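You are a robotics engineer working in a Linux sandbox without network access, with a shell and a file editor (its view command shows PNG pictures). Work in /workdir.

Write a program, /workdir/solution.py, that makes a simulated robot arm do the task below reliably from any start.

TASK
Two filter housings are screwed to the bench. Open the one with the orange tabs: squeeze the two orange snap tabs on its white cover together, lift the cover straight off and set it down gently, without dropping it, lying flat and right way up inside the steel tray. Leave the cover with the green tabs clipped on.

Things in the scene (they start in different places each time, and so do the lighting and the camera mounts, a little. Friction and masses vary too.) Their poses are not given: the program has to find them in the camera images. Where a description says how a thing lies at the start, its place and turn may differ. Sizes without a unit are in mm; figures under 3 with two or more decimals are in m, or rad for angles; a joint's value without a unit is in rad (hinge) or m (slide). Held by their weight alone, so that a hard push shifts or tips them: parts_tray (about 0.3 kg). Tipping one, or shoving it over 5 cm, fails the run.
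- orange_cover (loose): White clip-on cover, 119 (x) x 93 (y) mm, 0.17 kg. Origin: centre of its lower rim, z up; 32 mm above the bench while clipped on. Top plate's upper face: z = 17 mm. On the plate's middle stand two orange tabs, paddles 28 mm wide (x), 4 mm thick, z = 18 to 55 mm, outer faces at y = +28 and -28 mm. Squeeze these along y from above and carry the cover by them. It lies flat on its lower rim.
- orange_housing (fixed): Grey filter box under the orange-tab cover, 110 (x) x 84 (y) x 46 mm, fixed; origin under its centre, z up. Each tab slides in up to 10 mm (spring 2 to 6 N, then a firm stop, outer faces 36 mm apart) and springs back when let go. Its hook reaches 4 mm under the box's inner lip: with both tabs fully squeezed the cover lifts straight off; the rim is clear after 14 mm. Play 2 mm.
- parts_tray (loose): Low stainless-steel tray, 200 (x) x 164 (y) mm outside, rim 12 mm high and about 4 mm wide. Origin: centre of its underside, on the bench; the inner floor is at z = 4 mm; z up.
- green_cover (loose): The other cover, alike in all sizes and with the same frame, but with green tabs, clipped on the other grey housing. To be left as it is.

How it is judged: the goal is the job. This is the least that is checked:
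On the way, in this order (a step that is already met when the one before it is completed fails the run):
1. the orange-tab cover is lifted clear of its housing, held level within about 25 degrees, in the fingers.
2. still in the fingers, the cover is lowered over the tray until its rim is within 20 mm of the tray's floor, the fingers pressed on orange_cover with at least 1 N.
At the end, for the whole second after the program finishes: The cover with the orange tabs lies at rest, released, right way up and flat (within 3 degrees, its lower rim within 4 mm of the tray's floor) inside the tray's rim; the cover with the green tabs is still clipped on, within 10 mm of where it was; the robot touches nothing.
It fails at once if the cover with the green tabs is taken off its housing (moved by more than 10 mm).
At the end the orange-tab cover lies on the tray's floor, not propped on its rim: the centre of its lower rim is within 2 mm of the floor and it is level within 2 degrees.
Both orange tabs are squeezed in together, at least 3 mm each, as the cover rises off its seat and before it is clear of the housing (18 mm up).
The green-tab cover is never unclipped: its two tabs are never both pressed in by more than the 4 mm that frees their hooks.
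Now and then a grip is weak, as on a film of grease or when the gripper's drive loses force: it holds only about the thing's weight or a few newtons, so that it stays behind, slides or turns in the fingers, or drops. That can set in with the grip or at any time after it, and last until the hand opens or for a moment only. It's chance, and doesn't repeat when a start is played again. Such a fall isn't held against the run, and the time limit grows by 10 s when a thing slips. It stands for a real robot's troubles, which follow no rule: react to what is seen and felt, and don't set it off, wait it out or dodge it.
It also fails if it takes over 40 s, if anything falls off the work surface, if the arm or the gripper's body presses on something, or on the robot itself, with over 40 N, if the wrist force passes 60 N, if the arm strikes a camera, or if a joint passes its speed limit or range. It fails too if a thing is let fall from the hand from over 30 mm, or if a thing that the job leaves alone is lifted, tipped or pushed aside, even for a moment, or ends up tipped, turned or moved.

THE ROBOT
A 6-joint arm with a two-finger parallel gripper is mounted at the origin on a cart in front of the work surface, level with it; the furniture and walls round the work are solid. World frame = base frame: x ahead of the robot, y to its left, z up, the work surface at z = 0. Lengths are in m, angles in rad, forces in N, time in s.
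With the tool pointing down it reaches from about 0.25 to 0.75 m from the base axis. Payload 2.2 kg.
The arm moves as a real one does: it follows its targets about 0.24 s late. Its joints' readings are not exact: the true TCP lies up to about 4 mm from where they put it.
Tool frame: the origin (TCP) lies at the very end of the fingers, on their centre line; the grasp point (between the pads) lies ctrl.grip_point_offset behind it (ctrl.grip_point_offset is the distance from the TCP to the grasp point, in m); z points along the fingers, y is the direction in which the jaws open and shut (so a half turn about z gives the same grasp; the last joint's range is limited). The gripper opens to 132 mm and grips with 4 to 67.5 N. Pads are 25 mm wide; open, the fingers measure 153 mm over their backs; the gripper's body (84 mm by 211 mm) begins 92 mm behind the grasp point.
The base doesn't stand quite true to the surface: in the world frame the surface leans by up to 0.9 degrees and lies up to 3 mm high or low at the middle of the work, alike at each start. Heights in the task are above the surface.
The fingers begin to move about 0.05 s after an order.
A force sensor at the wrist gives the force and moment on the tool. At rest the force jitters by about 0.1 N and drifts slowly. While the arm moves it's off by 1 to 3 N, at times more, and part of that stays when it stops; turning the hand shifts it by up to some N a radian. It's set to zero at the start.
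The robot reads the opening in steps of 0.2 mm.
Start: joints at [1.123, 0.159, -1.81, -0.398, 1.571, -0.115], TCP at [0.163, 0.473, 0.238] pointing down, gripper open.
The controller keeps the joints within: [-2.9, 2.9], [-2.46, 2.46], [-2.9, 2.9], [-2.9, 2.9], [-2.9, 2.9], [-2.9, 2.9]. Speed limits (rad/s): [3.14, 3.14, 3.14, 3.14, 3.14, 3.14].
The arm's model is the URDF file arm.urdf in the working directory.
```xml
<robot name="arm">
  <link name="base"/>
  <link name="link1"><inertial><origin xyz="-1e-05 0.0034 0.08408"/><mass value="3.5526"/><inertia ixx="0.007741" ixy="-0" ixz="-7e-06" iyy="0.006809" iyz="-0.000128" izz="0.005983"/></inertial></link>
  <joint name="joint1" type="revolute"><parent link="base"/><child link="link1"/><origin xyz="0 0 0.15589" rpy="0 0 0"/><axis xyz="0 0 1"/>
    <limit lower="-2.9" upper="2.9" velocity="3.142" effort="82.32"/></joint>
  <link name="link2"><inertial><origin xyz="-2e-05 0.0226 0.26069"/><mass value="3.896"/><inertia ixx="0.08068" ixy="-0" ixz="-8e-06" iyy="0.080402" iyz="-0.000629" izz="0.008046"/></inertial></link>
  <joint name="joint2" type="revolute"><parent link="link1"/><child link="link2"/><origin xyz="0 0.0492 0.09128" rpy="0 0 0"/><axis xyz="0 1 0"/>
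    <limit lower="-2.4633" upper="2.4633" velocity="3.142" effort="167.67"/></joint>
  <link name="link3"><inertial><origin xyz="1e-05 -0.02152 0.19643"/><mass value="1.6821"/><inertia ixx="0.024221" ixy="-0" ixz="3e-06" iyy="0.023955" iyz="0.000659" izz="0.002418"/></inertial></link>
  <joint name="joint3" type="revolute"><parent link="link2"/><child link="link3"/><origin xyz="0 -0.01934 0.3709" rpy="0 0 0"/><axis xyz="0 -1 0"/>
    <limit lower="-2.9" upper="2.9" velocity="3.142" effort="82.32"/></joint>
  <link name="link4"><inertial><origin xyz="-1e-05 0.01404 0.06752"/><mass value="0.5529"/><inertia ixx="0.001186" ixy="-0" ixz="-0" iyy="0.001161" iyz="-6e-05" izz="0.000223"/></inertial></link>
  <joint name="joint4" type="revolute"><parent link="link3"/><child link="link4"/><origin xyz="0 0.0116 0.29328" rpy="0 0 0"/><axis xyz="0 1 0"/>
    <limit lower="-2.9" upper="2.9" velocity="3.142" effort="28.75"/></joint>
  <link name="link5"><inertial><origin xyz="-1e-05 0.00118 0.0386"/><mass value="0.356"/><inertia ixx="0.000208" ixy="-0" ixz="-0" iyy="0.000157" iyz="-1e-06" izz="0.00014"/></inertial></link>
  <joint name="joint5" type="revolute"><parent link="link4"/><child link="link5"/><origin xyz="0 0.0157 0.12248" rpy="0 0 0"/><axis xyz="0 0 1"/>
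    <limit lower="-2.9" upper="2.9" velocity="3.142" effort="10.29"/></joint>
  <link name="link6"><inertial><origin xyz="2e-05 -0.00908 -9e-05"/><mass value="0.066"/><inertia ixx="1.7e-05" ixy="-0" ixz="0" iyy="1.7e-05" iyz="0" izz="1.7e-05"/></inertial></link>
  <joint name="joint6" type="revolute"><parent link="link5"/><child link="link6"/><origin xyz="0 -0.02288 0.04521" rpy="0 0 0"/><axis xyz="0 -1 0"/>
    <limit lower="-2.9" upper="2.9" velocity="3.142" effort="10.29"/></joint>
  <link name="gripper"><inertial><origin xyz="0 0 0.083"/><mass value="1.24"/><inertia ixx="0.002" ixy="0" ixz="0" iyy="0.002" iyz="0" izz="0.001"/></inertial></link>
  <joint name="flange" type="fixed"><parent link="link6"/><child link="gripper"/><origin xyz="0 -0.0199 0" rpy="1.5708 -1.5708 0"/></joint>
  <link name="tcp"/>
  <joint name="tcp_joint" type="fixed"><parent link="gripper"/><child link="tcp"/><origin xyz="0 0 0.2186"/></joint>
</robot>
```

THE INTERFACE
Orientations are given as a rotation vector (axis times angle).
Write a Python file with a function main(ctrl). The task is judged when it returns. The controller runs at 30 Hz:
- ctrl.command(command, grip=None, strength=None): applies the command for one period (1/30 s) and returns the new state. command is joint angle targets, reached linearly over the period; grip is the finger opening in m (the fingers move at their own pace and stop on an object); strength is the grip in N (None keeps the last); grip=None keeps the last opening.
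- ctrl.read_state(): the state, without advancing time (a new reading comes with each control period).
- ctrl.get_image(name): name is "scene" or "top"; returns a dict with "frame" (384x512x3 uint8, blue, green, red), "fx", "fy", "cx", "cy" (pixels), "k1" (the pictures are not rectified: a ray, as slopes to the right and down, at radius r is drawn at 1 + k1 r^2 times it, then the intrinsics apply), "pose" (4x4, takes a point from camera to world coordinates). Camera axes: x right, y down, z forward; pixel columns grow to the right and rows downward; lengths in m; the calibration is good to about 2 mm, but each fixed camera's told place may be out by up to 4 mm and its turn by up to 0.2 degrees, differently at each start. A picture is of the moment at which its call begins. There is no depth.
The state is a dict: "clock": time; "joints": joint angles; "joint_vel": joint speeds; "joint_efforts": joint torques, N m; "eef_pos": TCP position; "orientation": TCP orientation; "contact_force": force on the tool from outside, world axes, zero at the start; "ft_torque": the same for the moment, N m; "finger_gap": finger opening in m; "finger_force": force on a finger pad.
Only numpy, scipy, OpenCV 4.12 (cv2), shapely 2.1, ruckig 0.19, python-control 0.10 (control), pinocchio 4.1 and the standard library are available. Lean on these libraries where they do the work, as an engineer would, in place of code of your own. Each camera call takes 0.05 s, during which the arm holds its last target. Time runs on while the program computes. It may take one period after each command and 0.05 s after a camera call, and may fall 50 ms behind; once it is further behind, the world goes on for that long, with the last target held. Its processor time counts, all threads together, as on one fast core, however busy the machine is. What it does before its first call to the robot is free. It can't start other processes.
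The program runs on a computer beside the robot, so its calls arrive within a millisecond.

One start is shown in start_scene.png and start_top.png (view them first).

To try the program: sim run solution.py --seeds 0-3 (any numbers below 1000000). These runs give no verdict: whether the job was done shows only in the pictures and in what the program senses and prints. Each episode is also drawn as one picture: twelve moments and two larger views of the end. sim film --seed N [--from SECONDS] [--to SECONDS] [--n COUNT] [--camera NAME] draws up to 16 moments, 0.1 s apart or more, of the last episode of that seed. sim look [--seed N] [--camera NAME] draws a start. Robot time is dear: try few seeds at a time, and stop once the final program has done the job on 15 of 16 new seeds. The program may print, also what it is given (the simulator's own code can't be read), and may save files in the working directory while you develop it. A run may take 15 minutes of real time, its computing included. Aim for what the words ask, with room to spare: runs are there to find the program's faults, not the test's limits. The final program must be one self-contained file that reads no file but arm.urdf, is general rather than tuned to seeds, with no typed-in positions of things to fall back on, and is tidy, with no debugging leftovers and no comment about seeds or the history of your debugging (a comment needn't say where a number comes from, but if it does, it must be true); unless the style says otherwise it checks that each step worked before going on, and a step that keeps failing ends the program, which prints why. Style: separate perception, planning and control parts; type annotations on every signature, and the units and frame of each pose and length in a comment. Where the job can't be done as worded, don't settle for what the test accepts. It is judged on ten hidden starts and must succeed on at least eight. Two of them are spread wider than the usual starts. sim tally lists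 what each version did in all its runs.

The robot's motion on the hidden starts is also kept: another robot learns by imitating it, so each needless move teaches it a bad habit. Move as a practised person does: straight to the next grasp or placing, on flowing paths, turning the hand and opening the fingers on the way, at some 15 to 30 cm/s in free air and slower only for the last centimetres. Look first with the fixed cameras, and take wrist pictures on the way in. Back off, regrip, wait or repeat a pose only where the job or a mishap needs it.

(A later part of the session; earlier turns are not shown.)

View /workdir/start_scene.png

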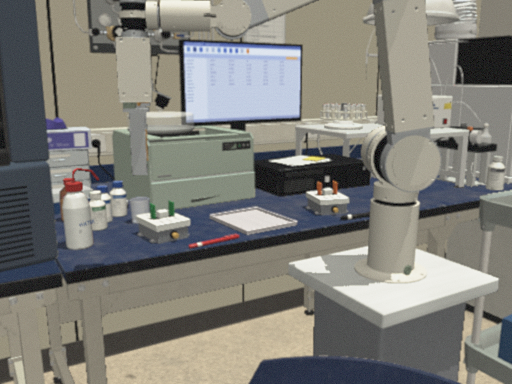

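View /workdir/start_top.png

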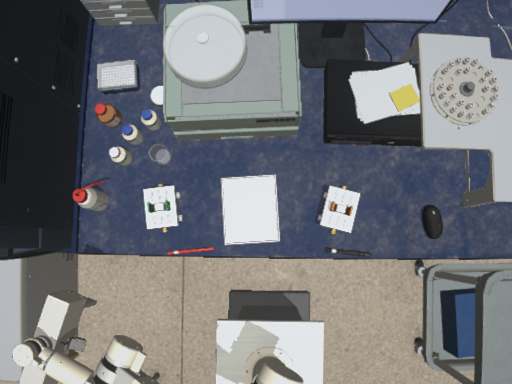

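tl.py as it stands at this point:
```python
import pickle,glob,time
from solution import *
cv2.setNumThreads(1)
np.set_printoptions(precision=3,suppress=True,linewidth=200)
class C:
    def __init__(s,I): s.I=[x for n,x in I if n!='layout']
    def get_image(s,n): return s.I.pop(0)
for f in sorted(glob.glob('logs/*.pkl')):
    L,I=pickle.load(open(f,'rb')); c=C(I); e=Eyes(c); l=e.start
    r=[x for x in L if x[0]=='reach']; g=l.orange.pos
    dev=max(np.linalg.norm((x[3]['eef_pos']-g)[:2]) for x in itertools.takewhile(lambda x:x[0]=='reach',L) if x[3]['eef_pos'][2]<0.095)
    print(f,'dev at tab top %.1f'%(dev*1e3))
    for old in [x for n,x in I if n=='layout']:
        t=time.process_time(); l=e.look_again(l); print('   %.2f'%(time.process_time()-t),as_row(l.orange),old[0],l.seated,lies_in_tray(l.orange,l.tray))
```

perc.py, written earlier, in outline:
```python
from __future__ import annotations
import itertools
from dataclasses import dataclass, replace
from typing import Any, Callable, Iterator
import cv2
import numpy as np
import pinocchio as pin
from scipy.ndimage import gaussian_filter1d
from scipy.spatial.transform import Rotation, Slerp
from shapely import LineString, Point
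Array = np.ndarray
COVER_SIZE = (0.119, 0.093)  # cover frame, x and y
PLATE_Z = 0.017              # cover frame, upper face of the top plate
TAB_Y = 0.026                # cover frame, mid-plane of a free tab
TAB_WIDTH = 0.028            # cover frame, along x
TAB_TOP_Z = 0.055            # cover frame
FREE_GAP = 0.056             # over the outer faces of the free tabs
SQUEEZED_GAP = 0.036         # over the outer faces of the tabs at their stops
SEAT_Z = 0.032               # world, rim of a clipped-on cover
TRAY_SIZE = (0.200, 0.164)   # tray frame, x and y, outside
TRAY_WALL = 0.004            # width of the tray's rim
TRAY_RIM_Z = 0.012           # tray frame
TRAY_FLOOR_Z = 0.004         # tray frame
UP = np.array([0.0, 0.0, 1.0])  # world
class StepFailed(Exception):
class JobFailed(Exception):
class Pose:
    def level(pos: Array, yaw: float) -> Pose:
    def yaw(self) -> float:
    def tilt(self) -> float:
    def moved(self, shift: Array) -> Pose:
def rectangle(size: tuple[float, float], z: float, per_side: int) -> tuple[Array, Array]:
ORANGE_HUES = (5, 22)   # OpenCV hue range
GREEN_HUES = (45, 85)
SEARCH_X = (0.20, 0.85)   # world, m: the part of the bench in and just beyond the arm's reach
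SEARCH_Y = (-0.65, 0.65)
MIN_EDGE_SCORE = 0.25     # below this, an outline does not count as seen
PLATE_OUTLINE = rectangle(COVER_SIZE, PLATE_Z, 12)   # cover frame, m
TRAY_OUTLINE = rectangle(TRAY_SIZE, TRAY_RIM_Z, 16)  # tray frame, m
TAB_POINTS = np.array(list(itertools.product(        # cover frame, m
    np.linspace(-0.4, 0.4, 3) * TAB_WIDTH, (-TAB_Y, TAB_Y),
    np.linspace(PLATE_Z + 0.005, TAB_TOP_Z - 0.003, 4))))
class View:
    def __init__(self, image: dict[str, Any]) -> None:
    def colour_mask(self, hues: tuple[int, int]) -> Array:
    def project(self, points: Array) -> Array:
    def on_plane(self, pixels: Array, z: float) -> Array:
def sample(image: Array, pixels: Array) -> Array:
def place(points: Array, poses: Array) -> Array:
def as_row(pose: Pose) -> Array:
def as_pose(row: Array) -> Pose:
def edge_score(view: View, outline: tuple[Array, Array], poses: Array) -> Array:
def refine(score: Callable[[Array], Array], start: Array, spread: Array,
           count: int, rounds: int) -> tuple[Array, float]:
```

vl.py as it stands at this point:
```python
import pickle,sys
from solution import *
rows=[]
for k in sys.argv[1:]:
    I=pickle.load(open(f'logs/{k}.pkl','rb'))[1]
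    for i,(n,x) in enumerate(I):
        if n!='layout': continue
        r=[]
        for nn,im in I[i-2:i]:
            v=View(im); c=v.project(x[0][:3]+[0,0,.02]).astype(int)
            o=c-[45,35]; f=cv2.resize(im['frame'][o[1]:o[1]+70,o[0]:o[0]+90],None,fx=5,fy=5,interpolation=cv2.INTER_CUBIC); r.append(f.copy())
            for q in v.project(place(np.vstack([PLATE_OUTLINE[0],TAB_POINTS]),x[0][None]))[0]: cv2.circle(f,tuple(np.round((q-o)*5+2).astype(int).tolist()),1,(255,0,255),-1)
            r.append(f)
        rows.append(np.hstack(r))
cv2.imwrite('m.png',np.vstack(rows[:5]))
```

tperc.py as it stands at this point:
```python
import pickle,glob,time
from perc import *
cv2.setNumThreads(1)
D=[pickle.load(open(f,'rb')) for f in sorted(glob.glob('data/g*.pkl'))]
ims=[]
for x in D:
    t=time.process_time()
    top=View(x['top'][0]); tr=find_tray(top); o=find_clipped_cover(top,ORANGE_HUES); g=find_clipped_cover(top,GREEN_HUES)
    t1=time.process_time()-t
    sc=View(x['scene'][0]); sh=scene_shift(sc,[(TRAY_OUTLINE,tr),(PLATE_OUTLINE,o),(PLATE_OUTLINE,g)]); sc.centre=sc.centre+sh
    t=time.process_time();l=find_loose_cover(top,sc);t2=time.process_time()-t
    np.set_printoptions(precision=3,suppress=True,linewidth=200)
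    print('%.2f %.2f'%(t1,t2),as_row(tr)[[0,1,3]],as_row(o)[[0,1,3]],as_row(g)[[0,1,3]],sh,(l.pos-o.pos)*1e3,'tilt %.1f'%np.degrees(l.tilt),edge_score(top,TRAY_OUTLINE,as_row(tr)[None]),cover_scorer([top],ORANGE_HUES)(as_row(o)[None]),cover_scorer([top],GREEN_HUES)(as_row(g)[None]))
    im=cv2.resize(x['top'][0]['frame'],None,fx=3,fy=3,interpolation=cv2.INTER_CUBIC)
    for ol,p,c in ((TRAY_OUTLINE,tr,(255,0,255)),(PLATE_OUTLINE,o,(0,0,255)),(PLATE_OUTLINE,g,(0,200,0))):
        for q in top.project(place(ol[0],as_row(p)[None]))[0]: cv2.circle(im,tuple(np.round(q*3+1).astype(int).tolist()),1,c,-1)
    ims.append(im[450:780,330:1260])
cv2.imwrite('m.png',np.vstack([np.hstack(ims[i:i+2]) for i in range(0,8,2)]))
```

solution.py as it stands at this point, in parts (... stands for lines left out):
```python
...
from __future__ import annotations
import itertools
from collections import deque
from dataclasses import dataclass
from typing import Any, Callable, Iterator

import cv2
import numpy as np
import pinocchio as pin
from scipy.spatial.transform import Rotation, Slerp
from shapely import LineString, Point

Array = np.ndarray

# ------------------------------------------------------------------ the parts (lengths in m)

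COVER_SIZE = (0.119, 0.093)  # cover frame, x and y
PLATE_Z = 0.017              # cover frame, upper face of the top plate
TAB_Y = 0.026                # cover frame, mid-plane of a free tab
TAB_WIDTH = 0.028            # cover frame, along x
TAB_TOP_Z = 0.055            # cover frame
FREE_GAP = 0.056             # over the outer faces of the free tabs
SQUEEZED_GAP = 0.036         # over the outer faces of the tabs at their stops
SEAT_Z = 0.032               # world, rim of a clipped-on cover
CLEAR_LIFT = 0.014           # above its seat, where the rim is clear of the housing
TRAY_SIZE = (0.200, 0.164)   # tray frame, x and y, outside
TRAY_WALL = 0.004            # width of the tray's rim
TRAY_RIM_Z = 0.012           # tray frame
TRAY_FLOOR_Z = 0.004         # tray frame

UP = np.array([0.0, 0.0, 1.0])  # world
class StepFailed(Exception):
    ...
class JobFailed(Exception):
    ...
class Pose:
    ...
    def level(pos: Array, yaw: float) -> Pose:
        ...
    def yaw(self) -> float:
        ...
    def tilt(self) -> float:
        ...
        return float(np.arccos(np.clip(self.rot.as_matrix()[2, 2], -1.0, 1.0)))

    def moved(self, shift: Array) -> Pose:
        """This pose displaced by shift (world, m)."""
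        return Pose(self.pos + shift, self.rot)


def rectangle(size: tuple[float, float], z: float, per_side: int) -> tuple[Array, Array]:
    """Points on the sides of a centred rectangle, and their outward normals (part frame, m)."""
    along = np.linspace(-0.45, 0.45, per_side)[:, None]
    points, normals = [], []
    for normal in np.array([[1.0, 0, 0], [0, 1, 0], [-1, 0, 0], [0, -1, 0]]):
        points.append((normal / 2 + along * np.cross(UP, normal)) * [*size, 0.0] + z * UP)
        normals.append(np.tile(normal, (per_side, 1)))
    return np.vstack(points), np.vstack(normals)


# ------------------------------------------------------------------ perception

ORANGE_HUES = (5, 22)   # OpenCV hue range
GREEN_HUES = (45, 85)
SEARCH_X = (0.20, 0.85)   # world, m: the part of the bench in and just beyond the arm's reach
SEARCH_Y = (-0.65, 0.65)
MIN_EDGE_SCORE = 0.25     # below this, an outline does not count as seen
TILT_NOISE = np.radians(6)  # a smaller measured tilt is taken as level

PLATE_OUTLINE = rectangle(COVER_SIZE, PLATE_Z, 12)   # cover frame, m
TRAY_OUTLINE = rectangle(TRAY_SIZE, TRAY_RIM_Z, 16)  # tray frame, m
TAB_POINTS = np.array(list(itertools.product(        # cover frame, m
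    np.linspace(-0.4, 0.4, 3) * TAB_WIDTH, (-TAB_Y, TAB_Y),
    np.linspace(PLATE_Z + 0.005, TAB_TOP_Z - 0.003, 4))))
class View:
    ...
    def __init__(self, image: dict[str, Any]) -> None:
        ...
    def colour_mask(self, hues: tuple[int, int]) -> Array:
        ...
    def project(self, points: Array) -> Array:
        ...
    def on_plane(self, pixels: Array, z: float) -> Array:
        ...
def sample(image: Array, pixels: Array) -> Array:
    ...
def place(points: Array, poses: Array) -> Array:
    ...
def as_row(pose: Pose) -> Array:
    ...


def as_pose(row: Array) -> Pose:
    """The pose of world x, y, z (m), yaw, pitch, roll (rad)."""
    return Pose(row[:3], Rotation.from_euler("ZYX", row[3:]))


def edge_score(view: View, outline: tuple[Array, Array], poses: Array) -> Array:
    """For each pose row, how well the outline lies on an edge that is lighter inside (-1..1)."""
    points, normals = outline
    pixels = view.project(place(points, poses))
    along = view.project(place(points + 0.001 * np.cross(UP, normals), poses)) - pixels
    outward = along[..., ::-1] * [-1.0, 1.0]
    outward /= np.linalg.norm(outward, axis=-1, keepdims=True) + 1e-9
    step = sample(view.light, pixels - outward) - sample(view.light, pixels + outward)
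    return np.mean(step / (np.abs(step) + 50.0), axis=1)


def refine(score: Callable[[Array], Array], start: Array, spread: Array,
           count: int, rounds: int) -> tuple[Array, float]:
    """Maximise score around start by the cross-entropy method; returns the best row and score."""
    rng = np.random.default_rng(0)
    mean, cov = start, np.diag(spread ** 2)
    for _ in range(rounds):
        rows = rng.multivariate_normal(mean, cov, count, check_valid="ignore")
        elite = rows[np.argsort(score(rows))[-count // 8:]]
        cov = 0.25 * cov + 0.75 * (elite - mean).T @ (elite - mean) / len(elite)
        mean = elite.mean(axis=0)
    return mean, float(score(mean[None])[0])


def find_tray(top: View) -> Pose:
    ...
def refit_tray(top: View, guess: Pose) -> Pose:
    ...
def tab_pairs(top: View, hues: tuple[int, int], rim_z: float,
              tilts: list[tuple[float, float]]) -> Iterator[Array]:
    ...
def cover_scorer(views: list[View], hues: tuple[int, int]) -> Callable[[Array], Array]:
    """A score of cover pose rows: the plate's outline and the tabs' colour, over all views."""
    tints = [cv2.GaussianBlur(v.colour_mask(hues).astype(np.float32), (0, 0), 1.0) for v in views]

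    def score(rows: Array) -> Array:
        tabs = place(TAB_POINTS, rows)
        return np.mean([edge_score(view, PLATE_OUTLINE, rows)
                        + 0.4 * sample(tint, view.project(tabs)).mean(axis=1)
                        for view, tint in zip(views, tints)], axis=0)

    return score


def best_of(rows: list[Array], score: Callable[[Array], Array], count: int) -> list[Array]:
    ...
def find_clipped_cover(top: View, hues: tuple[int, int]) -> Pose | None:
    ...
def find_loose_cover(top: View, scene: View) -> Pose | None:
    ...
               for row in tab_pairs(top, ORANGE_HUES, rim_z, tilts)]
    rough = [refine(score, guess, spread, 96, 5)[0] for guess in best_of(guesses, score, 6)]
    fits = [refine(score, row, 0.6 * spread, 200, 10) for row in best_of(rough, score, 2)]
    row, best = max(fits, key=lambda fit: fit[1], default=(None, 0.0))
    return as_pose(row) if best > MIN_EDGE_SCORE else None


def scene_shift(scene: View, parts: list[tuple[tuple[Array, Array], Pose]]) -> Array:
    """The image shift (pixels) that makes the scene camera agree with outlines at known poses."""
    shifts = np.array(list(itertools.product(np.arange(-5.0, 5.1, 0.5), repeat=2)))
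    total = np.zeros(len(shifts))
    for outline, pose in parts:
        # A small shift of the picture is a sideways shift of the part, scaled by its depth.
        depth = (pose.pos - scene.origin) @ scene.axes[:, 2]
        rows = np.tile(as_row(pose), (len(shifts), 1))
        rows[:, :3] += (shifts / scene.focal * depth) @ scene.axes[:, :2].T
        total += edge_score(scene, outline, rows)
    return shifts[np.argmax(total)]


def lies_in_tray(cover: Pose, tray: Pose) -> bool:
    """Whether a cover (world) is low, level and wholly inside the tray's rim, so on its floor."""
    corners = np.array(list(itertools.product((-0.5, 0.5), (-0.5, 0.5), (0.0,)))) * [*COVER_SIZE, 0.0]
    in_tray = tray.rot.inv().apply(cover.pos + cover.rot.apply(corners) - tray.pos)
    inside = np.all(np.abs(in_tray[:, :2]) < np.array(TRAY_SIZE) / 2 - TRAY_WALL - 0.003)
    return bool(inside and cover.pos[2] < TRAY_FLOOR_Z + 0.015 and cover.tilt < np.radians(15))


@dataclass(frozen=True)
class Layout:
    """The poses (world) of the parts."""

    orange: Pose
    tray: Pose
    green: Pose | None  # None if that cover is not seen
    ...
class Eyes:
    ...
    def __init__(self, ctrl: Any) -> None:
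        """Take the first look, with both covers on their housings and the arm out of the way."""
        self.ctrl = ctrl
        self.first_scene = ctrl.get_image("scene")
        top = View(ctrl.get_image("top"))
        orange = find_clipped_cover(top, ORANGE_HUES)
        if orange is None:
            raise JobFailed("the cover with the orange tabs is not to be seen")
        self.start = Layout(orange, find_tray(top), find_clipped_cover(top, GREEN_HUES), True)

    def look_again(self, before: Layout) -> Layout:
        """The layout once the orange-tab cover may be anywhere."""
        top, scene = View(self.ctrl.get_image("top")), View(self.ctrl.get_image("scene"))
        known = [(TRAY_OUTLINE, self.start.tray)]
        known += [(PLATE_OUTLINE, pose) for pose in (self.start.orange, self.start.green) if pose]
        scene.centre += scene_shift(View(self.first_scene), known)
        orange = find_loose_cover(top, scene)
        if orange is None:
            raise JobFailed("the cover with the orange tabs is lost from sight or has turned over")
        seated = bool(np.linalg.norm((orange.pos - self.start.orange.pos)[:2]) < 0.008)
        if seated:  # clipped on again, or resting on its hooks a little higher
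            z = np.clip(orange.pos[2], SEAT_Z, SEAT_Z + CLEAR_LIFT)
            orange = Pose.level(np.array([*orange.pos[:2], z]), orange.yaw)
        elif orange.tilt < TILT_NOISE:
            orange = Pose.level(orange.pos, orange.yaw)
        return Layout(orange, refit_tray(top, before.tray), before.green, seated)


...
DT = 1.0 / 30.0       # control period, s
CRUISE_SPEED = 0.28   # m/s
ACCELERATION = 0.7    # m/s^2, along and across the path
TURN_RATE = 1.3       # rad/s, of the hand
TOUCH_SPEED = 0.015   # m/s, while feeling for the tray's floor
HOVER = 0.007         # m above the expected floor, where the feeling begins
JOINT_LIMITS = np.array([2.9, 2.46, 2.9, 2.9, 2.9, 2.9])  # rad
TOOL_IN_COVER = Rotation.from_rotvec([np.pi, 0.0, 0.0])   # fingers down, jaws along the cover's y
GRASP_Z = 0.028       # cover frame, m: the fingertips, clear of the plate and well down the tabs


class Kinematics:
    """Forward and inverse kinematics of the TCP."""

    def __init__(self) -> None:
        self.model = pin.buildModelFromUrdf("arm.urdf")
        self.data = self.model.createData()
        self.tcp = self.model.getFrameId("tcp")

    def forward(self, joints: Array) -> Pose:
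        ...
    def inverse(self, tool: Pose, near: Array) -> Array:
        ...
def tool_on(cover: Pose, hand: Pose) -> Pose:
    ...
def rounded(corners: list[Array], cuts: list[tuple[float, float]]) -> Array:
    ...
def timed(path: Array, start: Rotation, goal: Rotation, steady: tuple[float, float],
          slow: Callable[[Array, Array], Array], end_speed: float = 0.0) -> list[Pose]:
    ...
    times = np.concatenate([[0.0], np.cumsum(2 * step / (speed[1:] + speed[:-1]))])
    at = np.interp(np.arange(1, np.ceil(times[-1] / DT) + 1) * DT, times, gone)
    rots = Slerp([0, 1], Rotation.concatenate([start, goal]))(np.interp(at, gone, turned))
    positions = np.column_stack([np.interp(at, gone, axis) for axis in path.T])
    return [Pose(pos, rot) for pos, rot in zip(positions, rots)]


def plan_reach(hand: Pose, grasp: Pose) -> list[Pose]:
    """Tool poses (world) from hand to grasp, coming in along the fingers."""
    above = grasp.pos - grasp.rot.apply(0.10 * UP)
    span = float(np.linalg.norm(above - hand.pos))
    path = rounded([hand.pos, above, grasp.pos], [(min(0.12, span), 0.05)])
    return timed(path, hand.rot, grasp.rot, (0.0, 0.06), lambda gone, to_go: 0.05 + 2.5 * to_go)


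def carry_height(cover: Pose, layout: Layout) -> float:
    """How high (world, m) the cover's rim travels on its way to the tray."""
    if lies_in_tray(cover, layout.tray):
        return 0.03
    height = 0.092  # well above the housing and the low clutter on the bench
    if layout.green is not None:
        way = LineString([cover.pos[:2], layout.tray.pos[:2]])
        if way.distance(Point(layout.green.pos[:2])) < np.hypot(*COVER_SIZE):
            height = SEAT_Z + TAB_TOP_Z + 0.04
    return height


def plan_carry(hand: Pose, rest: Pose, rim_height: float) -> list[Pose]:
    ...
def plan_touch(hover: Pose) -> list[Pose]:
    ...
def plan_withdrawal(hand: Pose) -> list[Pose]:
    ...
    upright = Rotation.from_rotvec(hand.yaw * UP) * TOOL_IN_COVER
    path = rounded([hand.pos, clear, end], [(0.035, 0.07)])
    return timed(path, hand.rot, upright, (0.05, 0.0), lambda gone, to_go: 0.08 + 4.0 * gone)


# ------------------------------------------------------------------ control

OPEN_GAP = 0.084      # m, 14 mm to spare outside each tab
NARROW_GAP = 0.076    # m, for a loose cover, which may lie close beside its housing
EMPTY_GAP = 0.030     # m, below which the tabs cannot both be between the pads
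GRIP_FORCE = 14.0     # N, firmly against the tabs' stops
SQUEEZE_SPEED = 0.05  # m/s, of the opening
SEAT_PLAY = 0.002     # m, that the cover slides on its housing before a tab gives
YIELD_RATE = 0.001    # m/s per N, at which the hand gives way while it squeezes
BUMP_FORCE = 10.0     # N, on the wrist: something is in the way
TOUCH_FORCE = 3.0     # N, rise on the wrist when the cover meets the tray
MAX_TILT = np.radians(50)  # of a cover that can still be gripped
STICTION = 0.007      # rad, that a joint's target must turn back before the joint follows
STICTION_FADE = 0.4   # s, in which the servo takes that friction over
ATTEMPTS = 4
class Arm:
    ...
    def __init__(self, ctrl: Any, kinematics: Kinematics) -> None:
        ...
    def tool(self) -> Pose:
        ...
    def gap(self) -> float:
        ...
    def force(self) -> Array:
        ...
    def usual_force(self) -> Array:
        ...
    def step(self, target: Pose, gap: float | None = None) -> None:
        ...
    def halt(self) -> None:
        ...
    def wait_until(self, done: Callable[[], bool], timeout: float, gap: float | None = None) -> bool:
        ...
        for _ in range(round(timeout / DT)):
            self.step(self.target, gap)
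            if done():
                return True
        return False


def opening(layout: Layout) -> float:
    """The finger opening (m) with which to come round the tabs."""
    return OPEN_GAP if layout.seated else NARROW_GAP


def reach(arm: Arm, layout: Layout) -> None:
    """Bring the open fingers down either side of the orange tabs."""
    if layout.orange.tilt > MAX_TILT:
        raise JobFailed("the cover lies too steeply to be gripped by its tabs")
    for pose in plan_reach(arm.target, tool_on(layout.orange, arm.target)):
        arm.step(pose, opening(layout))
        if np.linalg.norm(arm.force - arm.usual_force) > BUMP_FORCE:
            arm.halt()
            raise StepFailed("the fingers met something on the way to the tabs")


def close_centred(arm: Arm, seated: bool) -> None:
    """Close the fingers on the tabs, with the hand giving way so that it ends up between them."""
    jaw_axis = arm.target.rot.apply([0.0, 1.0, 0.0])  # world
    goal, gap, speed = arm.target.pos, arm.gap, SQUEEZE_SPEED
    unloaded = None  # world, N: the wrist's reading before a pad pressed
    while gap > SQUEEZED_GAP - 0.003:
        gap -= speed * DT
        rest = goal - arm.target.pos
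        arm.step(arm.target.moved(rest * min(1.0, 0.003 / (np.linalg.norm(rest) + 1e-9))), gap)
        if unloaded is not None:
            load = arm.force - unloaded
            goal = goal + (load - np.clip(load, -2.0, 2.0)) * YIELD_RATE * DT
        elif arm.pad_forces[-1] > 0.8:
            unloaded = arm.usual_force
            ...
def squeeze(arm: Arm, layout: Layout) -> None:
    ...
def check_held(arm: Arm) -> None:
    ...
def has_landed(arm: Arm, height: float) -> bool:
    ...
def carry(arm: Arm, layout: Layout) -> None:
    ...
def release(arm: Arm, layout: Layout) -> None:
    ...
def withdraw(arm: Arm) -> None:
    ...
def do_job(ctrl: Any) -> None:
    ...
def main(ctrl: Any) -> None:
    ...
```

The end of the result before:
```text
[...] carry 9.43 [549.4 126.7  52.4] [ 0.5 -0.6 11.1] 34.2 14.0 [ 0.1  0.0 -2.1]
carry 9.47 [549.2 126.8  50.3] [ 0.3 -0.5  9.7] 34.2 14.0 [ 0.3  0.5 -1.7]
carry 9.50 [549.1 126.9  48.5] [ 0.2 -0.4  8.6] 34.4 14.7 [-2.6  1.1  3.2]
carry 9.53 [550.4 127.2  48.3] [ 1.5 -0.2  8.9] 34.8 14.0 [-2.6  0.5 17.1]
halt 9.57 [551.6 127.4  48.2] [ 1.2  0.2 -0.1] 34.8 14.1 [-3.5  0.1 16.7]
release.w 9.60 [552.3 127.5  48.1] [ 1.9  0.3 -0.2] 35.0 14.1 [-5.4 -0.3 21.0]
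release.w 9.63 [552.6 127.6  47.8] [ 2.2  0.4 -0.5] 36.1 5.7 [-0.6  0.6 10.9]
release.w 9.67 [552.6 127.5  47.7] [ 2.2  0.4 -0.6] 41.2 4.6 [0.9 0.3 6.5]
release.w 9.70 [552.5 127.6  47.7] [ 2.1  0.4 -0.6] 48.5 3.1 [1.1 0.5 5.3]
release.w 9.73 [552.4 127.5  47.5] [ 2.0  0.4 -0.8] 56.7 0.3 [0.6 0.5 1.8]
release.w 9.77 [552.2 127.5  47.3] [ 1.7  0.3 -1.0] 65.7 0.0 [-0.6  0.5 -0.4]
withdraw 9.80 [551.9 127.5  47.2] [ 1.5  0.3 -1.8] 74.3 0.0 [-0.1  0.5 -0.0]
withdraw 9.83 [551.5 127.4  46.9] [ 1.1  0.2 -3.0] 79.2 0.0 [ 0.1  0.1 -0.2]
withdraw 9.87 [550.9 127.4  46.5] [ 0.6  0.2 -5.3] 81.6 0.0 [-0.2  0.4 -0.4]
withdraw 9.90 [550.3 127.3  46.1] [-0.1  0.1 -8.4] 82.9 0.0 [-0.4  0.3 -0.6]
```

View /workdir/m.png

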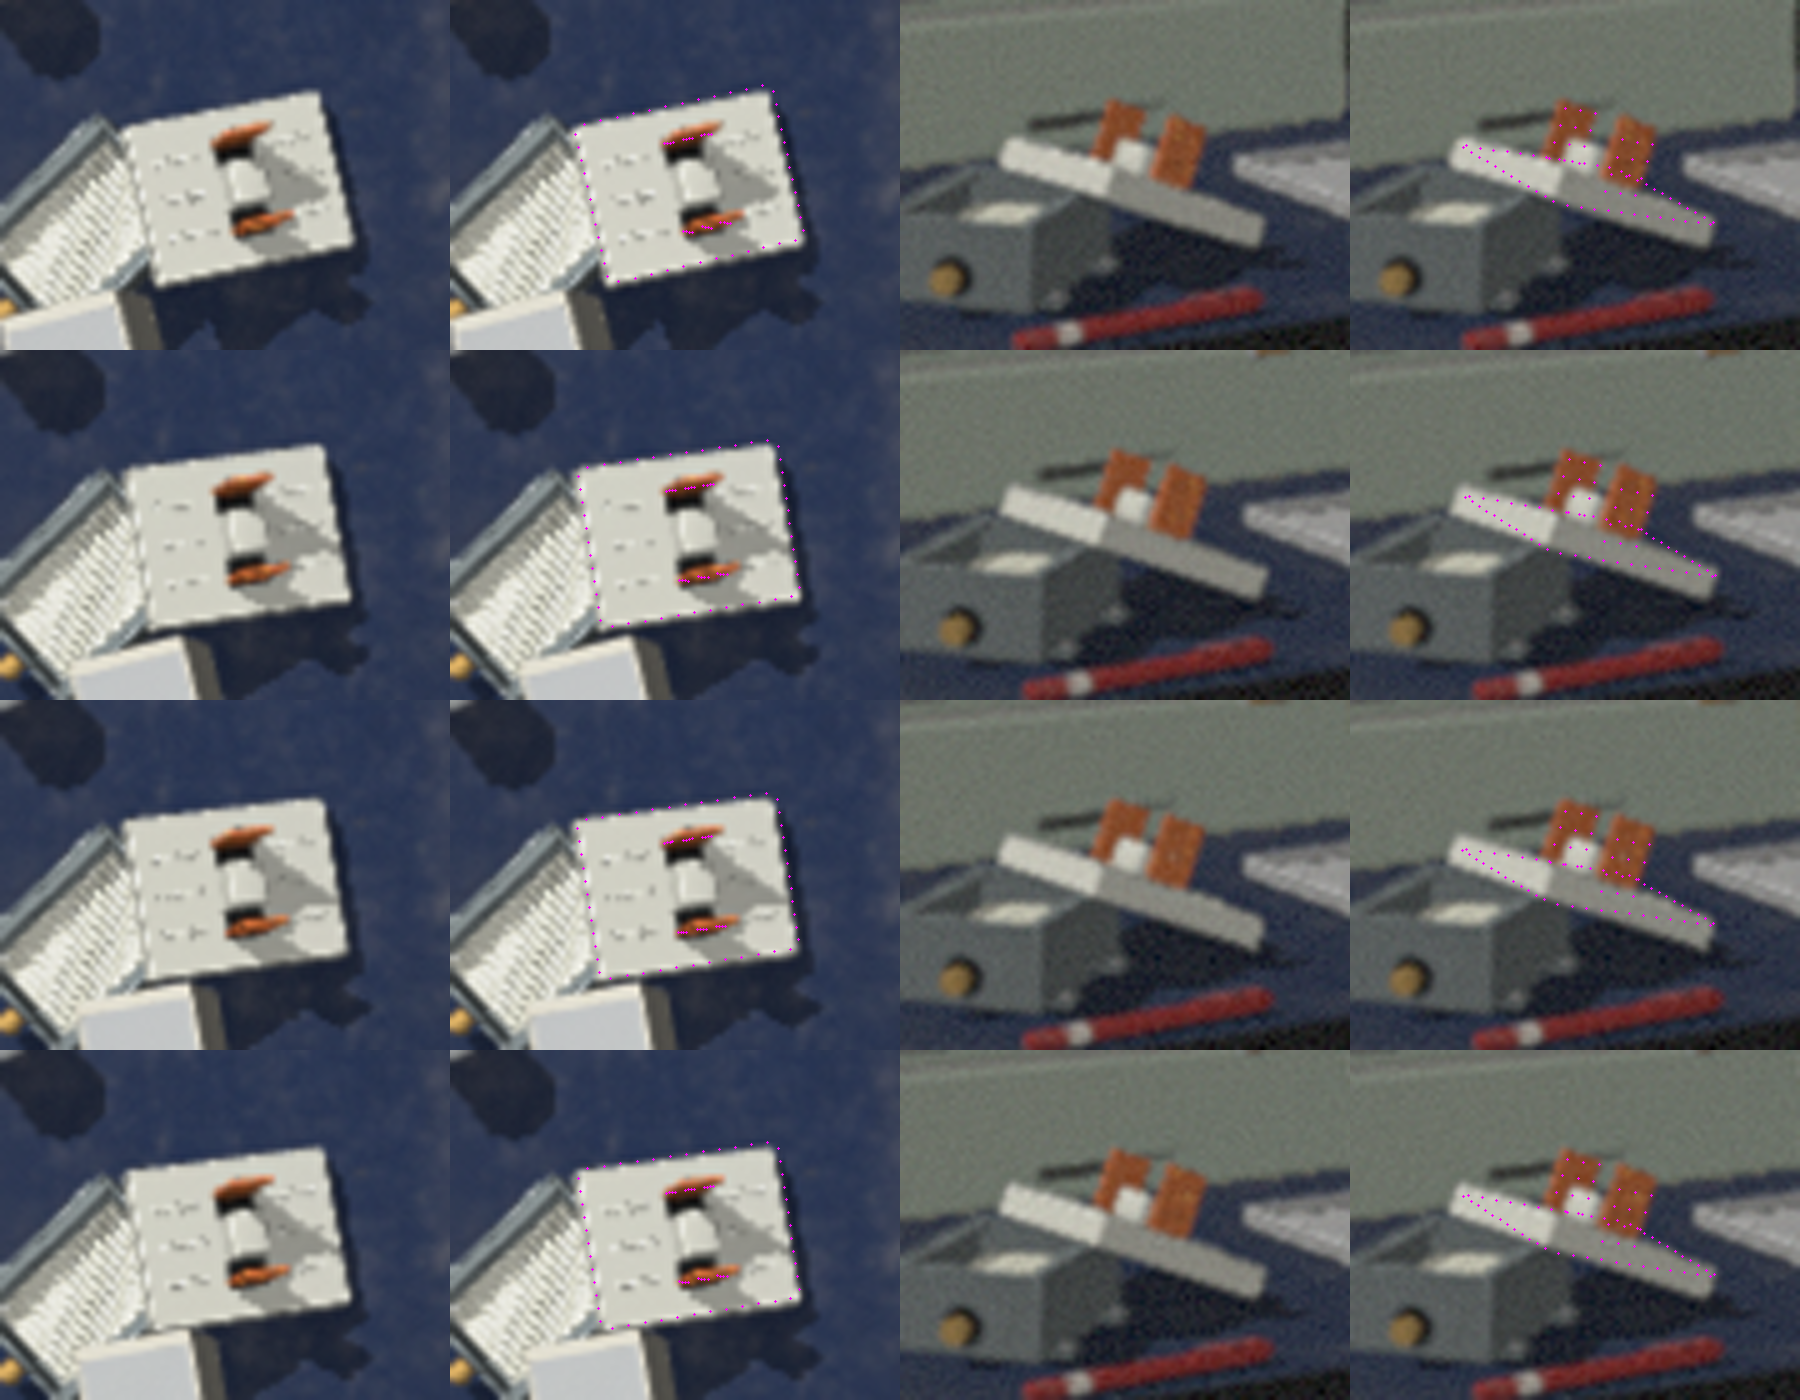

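```bash
cd /workdir; python - <<'E'
s=open('solution.py').read()
def between(a,b,new):
    global s
    i=s.index(a); j=s.index(b,i); s=s[:i]+new+s[j:]
def rep(a,b):
    global s
    assert s.count(a)==1,a; s=s.replace(a,b)
between('def edge_score(','def refine(','''def contrast(view: View, pixels: Array, across: Array) -> Array:
    """How much lighter (-1..1) the picture is behind pixels than ahead, along unit vectors."""
    step = sample(view.light, pixels - across) - sample(view.light, pixels + across)
    return step / (np.abs(step) + 50.0)


def project_outline(view: View, outline: Outline, poses: Array) -> tuple[Array, Array]:
    """For each pose row, the outline's pixels and the unit vectors that point out of it."""
    points, normals = outline
    pixels = view.project(place(points, poses))
    along = view.project(place(points + 0.001 * np.cross(UP, normals), poses)) - pixels
    outward = along[..., ::-1] * [-1.0, 1.0]
    return pixels, outward / (np.linalg.norm(outward, axis=-1, keepdims=True) + 1e-9)


def edge_score(view: View, outline: Outline, poses: Array) -> Array:
    """For each pose row, how well the outline lies on an edge that is lighter inside (-1..1)."""
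    return contrast(view, *project_outline(view, outline, poses)).mean(axis=1)


def shell_score(view: View, poses: Array) -> Array:
    """Like edge_score for a cover's plate, but with the lower rim too where the skirt shows."""
    pixels, outward = project_outline(view, PLATE_OUTLINE, poses)
    rim = view.project(place(PLATE_OUTLINE[0] - PLATE_Z * UP, poses))
    skirt_shows = np.clip((np.sum((rim - pixels) * outward, axis=-1) - 1.0) / 2.0, 0.0, 1.0)
    upper, lower = contrast(view, pixels, outward), contrast(view, rim, outward)
    # The skirt may be lighter or darker than the plate.
    return np.mean(upper + skirt_shows * (0.6 * (np.abs(upper) + lower) - upper), axis=1)


''')
rep('np.mean([edge_score(view, PLATE_OUTLINE, rows)\n                        + 0.4 * sample','np.mean([shell_score(view, rows) + 0.4 * sample')
rep('Array = np.ndarray\n','Array = np.ndarray\nOutline = tuple[Array, Array]  # points and their outward normals, part frame, m\n')
rep('per_side: int) -> tuple[Array, Array]','per_side: int) -> Outline')
rep('list[tuple[tuple[Array, Array], Pose]]','list[tuple[Outline, Pose]]')
rep("the plate's outline and the tabs' colour","the white shell's edges and the tabs' colour")
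rep('PLATE_Z + 0.005, TAB_TOP_Z - 0.003, 4','PLATE_Z + 0.004, TAB_TOP_Z - 0.002, 4')
# housing in layout, opening by clearance
rep('''    green: Pose | None  # None if''','''    housing: Pose       # that of the orange-tab cover, its origin on the bench
    green: Pose | None  # None if''')
rep('''        self.start = Layout(orange, find_tray(top), find_clipped_cover(top, GREEN_HUES), True)''',
'''        self.start = Layout(orange, find_tray(top), orange.moved(-SEAT_Z * UP),
                            find_clipped_cover(top, GREEN_HUES), seated=True)''')
rep('(orange.pos - self.start.orange.pos)','(orange.pos - before.housing.pos)')
rep('refit_tray(top, before.tray), before.green','refit_tray(top, before.tray), before.housing, before.green')
rep('CLEAR_LIFT =','HOUSING_SIZE = (0.110, 0.084, 0.046)  # x, y and z, its axes being those of the seated cover\nCLEAR_LIFT =')
between('def opening(','def reach(','')
between('OPEN_GAP = ','EMPTY_GAP','')
rep('''

class Kinematics:''','''OPEN_GAP = 0.084      # m, 14 mm to spare outside each tab
FINGER_SIZE = (0.025, 0.0105)  # tool frame, m: width (x) and thickness (y)


class Kinematics:''')
s=s.replace('down the tabs\nOPEN_GAP','down the tabs\nOPEN_GAP')
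between('def plan_reach(','def carry_height(','''def opening(layout: Layout) -> float:
    """The finger opening (m) for coming round the tabs: less where the fingers would be cramped."""
    if layout.seated:
        return OPEN_GAP
    for gap in (OPEN_GAP + 0.008, OPEN_GAP, OPEN_GAP - 0.006):
        backs = np.array(list(itertools.product(np.linspace(-0.5, 0.5, 5), (-0.5, 0.5), (1.0,))))
        backs *= [FINGER_SIZE[0], gap + 2 * FINGER_SIZE[1], GRASP_Z]  # cover frame
        tips = layout.orange.pos + layout.orange.rot.apply(backs)
        by_housing = np.abs(layout.housing.rot.inv().apply(tips - layout.housing.pos))
        cramped = np.all(by_housing < np.array(HOUSING_SIZE) * [0.5, 0.5, 1.0] + 0.008, axis=1)
        if not cramped.any() and tips[:, 2].min() > TRAY_RIM_Z:
            return gap
    return OPEN_GAP - 0.01


def plan_reach(hand: Pose, layout: Layout) -> list[Pose]:
    """Tool poses (world) from hand to the orange tabs, coming in along the fingers."""
    grasp = tool_on(layout.orange, hand)
    above = grasp.pos - grasp.rot.apply(0.10 * UP)
    path = rounded([hand.pos, above, grasp.pos], [(0.12, 0.05)])
    pace = 1.0 if layout.seated else 0.55  # the pose of a fallen cover is less certain
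    return timed(path, hand.rot, grasp.rot, (0.0, 0.06), lambda gone, to_go: pace * (0.05 + 2.5 * to_go))


''')
rep('''    for pose in plan_reach(arm.target, tool_on(layout.orange, arm.target)):
        arm.step(pose, opening(layout))''','''    gap = opening(layout)
    for pose in plan_reach(arm.target, layout):
        arm.step(pose, gap)''')
open('solution.py','w').write(s)
E
python tl.py; python tperc_x.py 2>/dev/null; sed -i 's/^from perc import/from solution import/' tperc.py; python tperc.py
python - <<'E'
import re
s=open('vl.py').read()
s=s.replace("    for i,(n,x) in enumerate(I):","    class C:\n        J=[x for n,x in I if n!='layout']\n        def get_image(s,n): return s.J.pop(0)\n    e=Eyes(C())\n    for i,(n,x) in enumerate(I):").replace("        r=[]\n","        r=[]; x=[as_row(e.look_again(e.start).orange)]\n").replace('rows[:5]','rows[::2][:5]')
open('vl.py','w').write(s)
E
python vl.py 42123 51412 22787
```

View /workdir/m.png

```text
logs/000.pkl dev at tab top 2.1
   0.31 [0.457 0.036 0.014 0.051 0.    0.   ] [0.46  0.035 0.005 0.051 0.    0.   ] False True
logs/14181.pkl dev at tab top 0.4
   0.35 [ 0.485  0.358  0.043 -0.266  0.     0.   ] [ 0.486  0.359  0.043 -0.268  0.     0.   ] True False
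   0.31 [ 0.486 -0.044  0.005 -0.111  0.     0.   ] [ 0.486 -0.044  0.005 -0.112  0.     0.   ] False True
logs/22787.pkl dev at tab top 0.2
   0.33 [ 0.575 -0.114  0.027 -0.464 -0.028 -0.569] [ 0.574 -0.115  0.027 -0.469 -0.035 -0.566] False False
   0.32 [ 0.529  0.092  0.012 -0.143  0.     0.   ] [ 0.532  0.089  0.004 -0.087  0.     0.   ] False True
logs/23473.pkl dev at tab top 2.0
   0.31 [0.457 0.036 0.014 0.048 0.    0.   ] [0.46  0.035 0.005 0.052 0.    0.   ] False True
logs/24803.pkl dev at tab top 0.3
   0.31 [ 0.548  0.133  0.006 -3.006  0.     0.   ] [ 0.548  0.133  0.006 -3.006  0.     0.   ] False True
logs/29252.pkl dev at tab top 3.1
   0.32 [ 0.548  0.015  0.014 -0.036  0.     0.   ] [ 0.551  0.014  0.004 -0.031  0.     0.   ] False True
logs/42123.pkl dev at tab top 2.0
   0.31 [ 0.495  0.18   0.025 -1.305  0.39   0.017] [ 0.5    0.18   0.018 -1.307  0.264  0.163] False False
   0.31 [ 0.498  0.184  0.024 -1.371  0.405 -0.007] [ 0.503  0.183  0.017 -1.374  0.273  0.14 ] False False
   0.36 [ 0.5    0.184  0.024 -1.381  0.399 -0.017] [ 0.504  0.184  0.017 -1.378  0.26   0.123] False False
   0.38 [ 0.5    0.184  0.024 -1.376  0.405 -0.004] [ 0.505  0.183  0.017 -1.375  0.273  0.144] False False
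logs/44873.pkl dev at tab top 0.5
   0.34 [ 0.543 -0.216  0.043 -2.512  0.     0.   ] [ 0.543 -0.217  0.042 -2.507  0.     0.   ] True False
   0.30 [ 0.489  0.046  0.015 -0.07   0.     0.   ] [ 0.491  0.045  0.004 -0.06   0.     0.   ] False True
logs/45817.pkl dev at tab top 0.3
   0.32 [ 0.553 -0.102  0.005 -0.012  0.     0.   ] [ 0.553 -0.103  0.003 -0.01   0.     0.   ] False False
   0.38 [ 0.496  0.075  0.014 -3.052  0.     0.   ] [ 0.498  0.073  0.005 -3.052  0.     0.   ] False True
logs/5116.pkl dev at tab top 1.5
   0.40 [ 0.446  0.27   0.044 -0.019  0.     0.   ] [ 0.447  0.27   0.043 -0.018  0.     0.   ] True False
   0.33 [ 0.512 -0.002  0.013  3.14   0.     0.   ] [ 0.515 -0.004  0.004 -3.136  0.     0.   ] False True
logs/51412.pkl dev at tab top 1.9
   0.38 [ 0.472  0.199  0.028 -0.399  0.011  0.636] [ 0.475  0.2    0.021 -0.424 -0.155  0.517] False False
   0.39 [ 0.467  0.201  0.028 -0.45  -0.009  0.647] [ 0.454  0.174  0.021 -0.496 -0.048 -0.2  ] False False
   0.33 [ 0.47   0.199  0.028 -0.425  0.005  0.62 ] [ 0.474  0.201  0.021 -0.463 -0.137  0.515] False False
   0.31 [ 0.468  0.2    0.028 -0.438  0.007  0.619] [ 0.472  0.201  0.021 -0.506 -0.11   0.527] False False
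logs/52970.pkl dev at tab top 0.9
   0.30 [ 0.546 -0.272  0.003 -0.358  0.     0.   ] [ 0.545 -0.273  0.001 -0.353  0.     0.   ] False False
   0.30 [ 0.505  0.087  0.014 -3.127  0.     0.   ] [ 0.509  0.086  0.003 -3.096  0.     0.   ] False True
logs/56520.pkl dev at tab top 1.1
   0.31 [0.488 0.018 0.01  0.023 0.    0.   ] [0.488 0.018 0.008 0.024 0.    0.   ] False False
   0.31 [ 0.469 -0.019  0.014  0.098  0.     0.   ] [ 0.471 -0.022  0.005  0.097  0.     0.   ] False True
logs/57526.pkl dev at tab top 0.7
   0.31 [ 0.498 -0.112  0.01  -0.319  0.     0.   ] [ 0.498 -0.111  0.004 -0.306  0.     0.   ] False False
   0.31 [0.5   0.03  0.015 0.036 0.    0.   ] [0.503 0.029 0.004 0.04  0.    0.   ] False True
logs/59923.pkl dev at tab top 1.3
   0.31 [ 0.546  0.015  0.014 -0.033  0.     0.   ] [ 0.549  0.015  0.004 -0.026  0.     0.   ] False True
logs/65380.pkl dev at tab top 0.2
   0.32 [ 0.58  -0.093  0.004 -0.424  0.     0.   ] [ 0.58  -0.093  0.003 -0.427  0.     0.   ] False False
   0.33 [ 0.58  -0.093  0.004 -0.425  0.     0.   ] [ 0.58  -0.093  0.003 -0.426  0.     0.   ] False False
   0.31 [ 0.527  0.092  0.012 -0.143  0.     0.   ] [ 0.529  0.089  0.004 -0.107  0.     0.   ] False True
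logs/6650.pkl dev at tab top 0.7
   0.30 [0.457 0.037 0.014 0.054 0.    0.   ] [0.459 0.035 0.005 0.054 0.    0.   ] False True
0.15 0.41 [ 0.512  0.067 -0.061] [ 0.48   0.369 -0.096] [ 0.513 -0.24  -2.745] [3. 1.] [ 0.041 -0.17   0.707] tilt 0.5 [0.648] [0.996] [0.908]
0.14 0.32 [ 0.539  0.019 -0.088] [ 0.471 -0.152 -1.942] [ 0.464  0.362 -0.037] [0.5 0. ] [ 0.13  -0.537 -0.438] tilt 1.0 [0.6] [0.989] [0.93]
0.11 0.32 [0.456 0.038 0.058] [ 0.479 -0.282 -2.795] [ 0.477  0.26  -0.638] [-2.  -1.5] [0.373 0.3   1.273] tilt 1.0 [0.653] [0.98] [0.929]
0.12 0.35 [ 0.54   0.013 -0.029] [ 0.578  0.246 -0.507] [ 0.512 -0.205 -0.609] [0.  1.5] [ 0.593 -0.217  1.288] tilt 2.2 [0.639] [0.966] [0.884]
0.11 0.30 [0.504 0.086 0.049] [ 0.544 -0.381 -0.226] [ 0.504  0.329 -0.59 ] [-1.5 -1. ] [ 0.98  -0.066  2.804] tilt 4.1 [0.665] [0.941] [0.891]
0.11 0.32 [ 0.466  0.002 -0.102] [ 0.567  0.187 -0.756] [ 0.475 -0.24  -0.185] [-1. -1.] [ 0.972  0.072 -0.27 ] tilt 2.4 [0.668] [0.944] [0.905]
0.11 0.33 [ 0.471 -0.019  0.105] [ 0.507  0.161 -0.05 ] [ 0.532 -0.245 -3.089] [-1.  -1.5] [ 0.423 -0.757  0.903] tilt 2.2 [0.618] [0.885] [0.825]
0.08 0.27 [0.5   0.028 0.039] [ 0.505 -0.326 -0.907] [ 0.515  0.316 -2.7  ] [0.5 1. ] [ 0.228 -0.567  4.096] tilt 3.9 [0.614] [0.945] [0.901]
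0.11 0.32 [ 0.511 -0.003  0.031] [ 0.447  0.272 -0.03 ] [ 0.501 -0.307 -0.35 ] [-1.5 -2.5] [-0.27  -1.278  0.621] tilt 1.7 [0.669] [0.957] [0.92]
0.11 0.31 [ 0.489  0.043 -0.061] [ 0.542 -0.215 -2.519] [ 0.496  0.286 -2.326] [1.5 0. ] [ 0.655 -0.125 -0.32 ] tilt 1.4 [0.654] [0.956] [0.898]
0.11 0.32 [ 0.483 -0.045 -0.108] [ 0.486  0.357 -0.275] [ 0.481 -0.292 -2.856] [ 0.5 -1. ] [ 0.574 -0.362  1.79 ] tilt 2.1 [0.624] [0.973] [0.908]
0.12 0.34 [ 0.53  -0.04   0.095] [ 0.469  0.268 -0.798] [ 0.487 -0.24  -0.575] [-1.5  0. ] [ 0.341 -0.637  0.097] tilt 1.0 [0.639] [0.973] [0.929]
0.16 0.37 [ 0.525  0.086 -0.077] [ 0.581 -0.203 -0.586] [ 0.444  0.344 -0.77 ] [ 1.5 -1.5] [ 0.251  0.211 -0.313] tilt 1.1 [0.687] [0.921] [0.931]
0.17 0.40 [0.497 0.072 0.091] [ 0.574 -0.198 -0.06 ] [ 0.53   0.275 -0.613] [ 1. -1.] [ 0.229 -0.727  3.319] tilt 3.9 [0.637] [0.959] [0.865]
0.14 0.34 [0.549 0.127 0.143] [ 0.516 -0.271 -2.518] [ 0.476  0.31  -2.902] [ 0.5 -1. ] [0.806 0.365 0.123] tilt 1.1 [0.643] [0.977] [0.943]
0.11 0.32 [ 0.513 -0.004  0.007] [ 0.448  0.381 -0.679] [ 0.466 -0.296 -0.329] [2.  0.5] [ 0.35  -1.498  2.354] tilt 2.8 [0.647] [0.924] [0.851]
```

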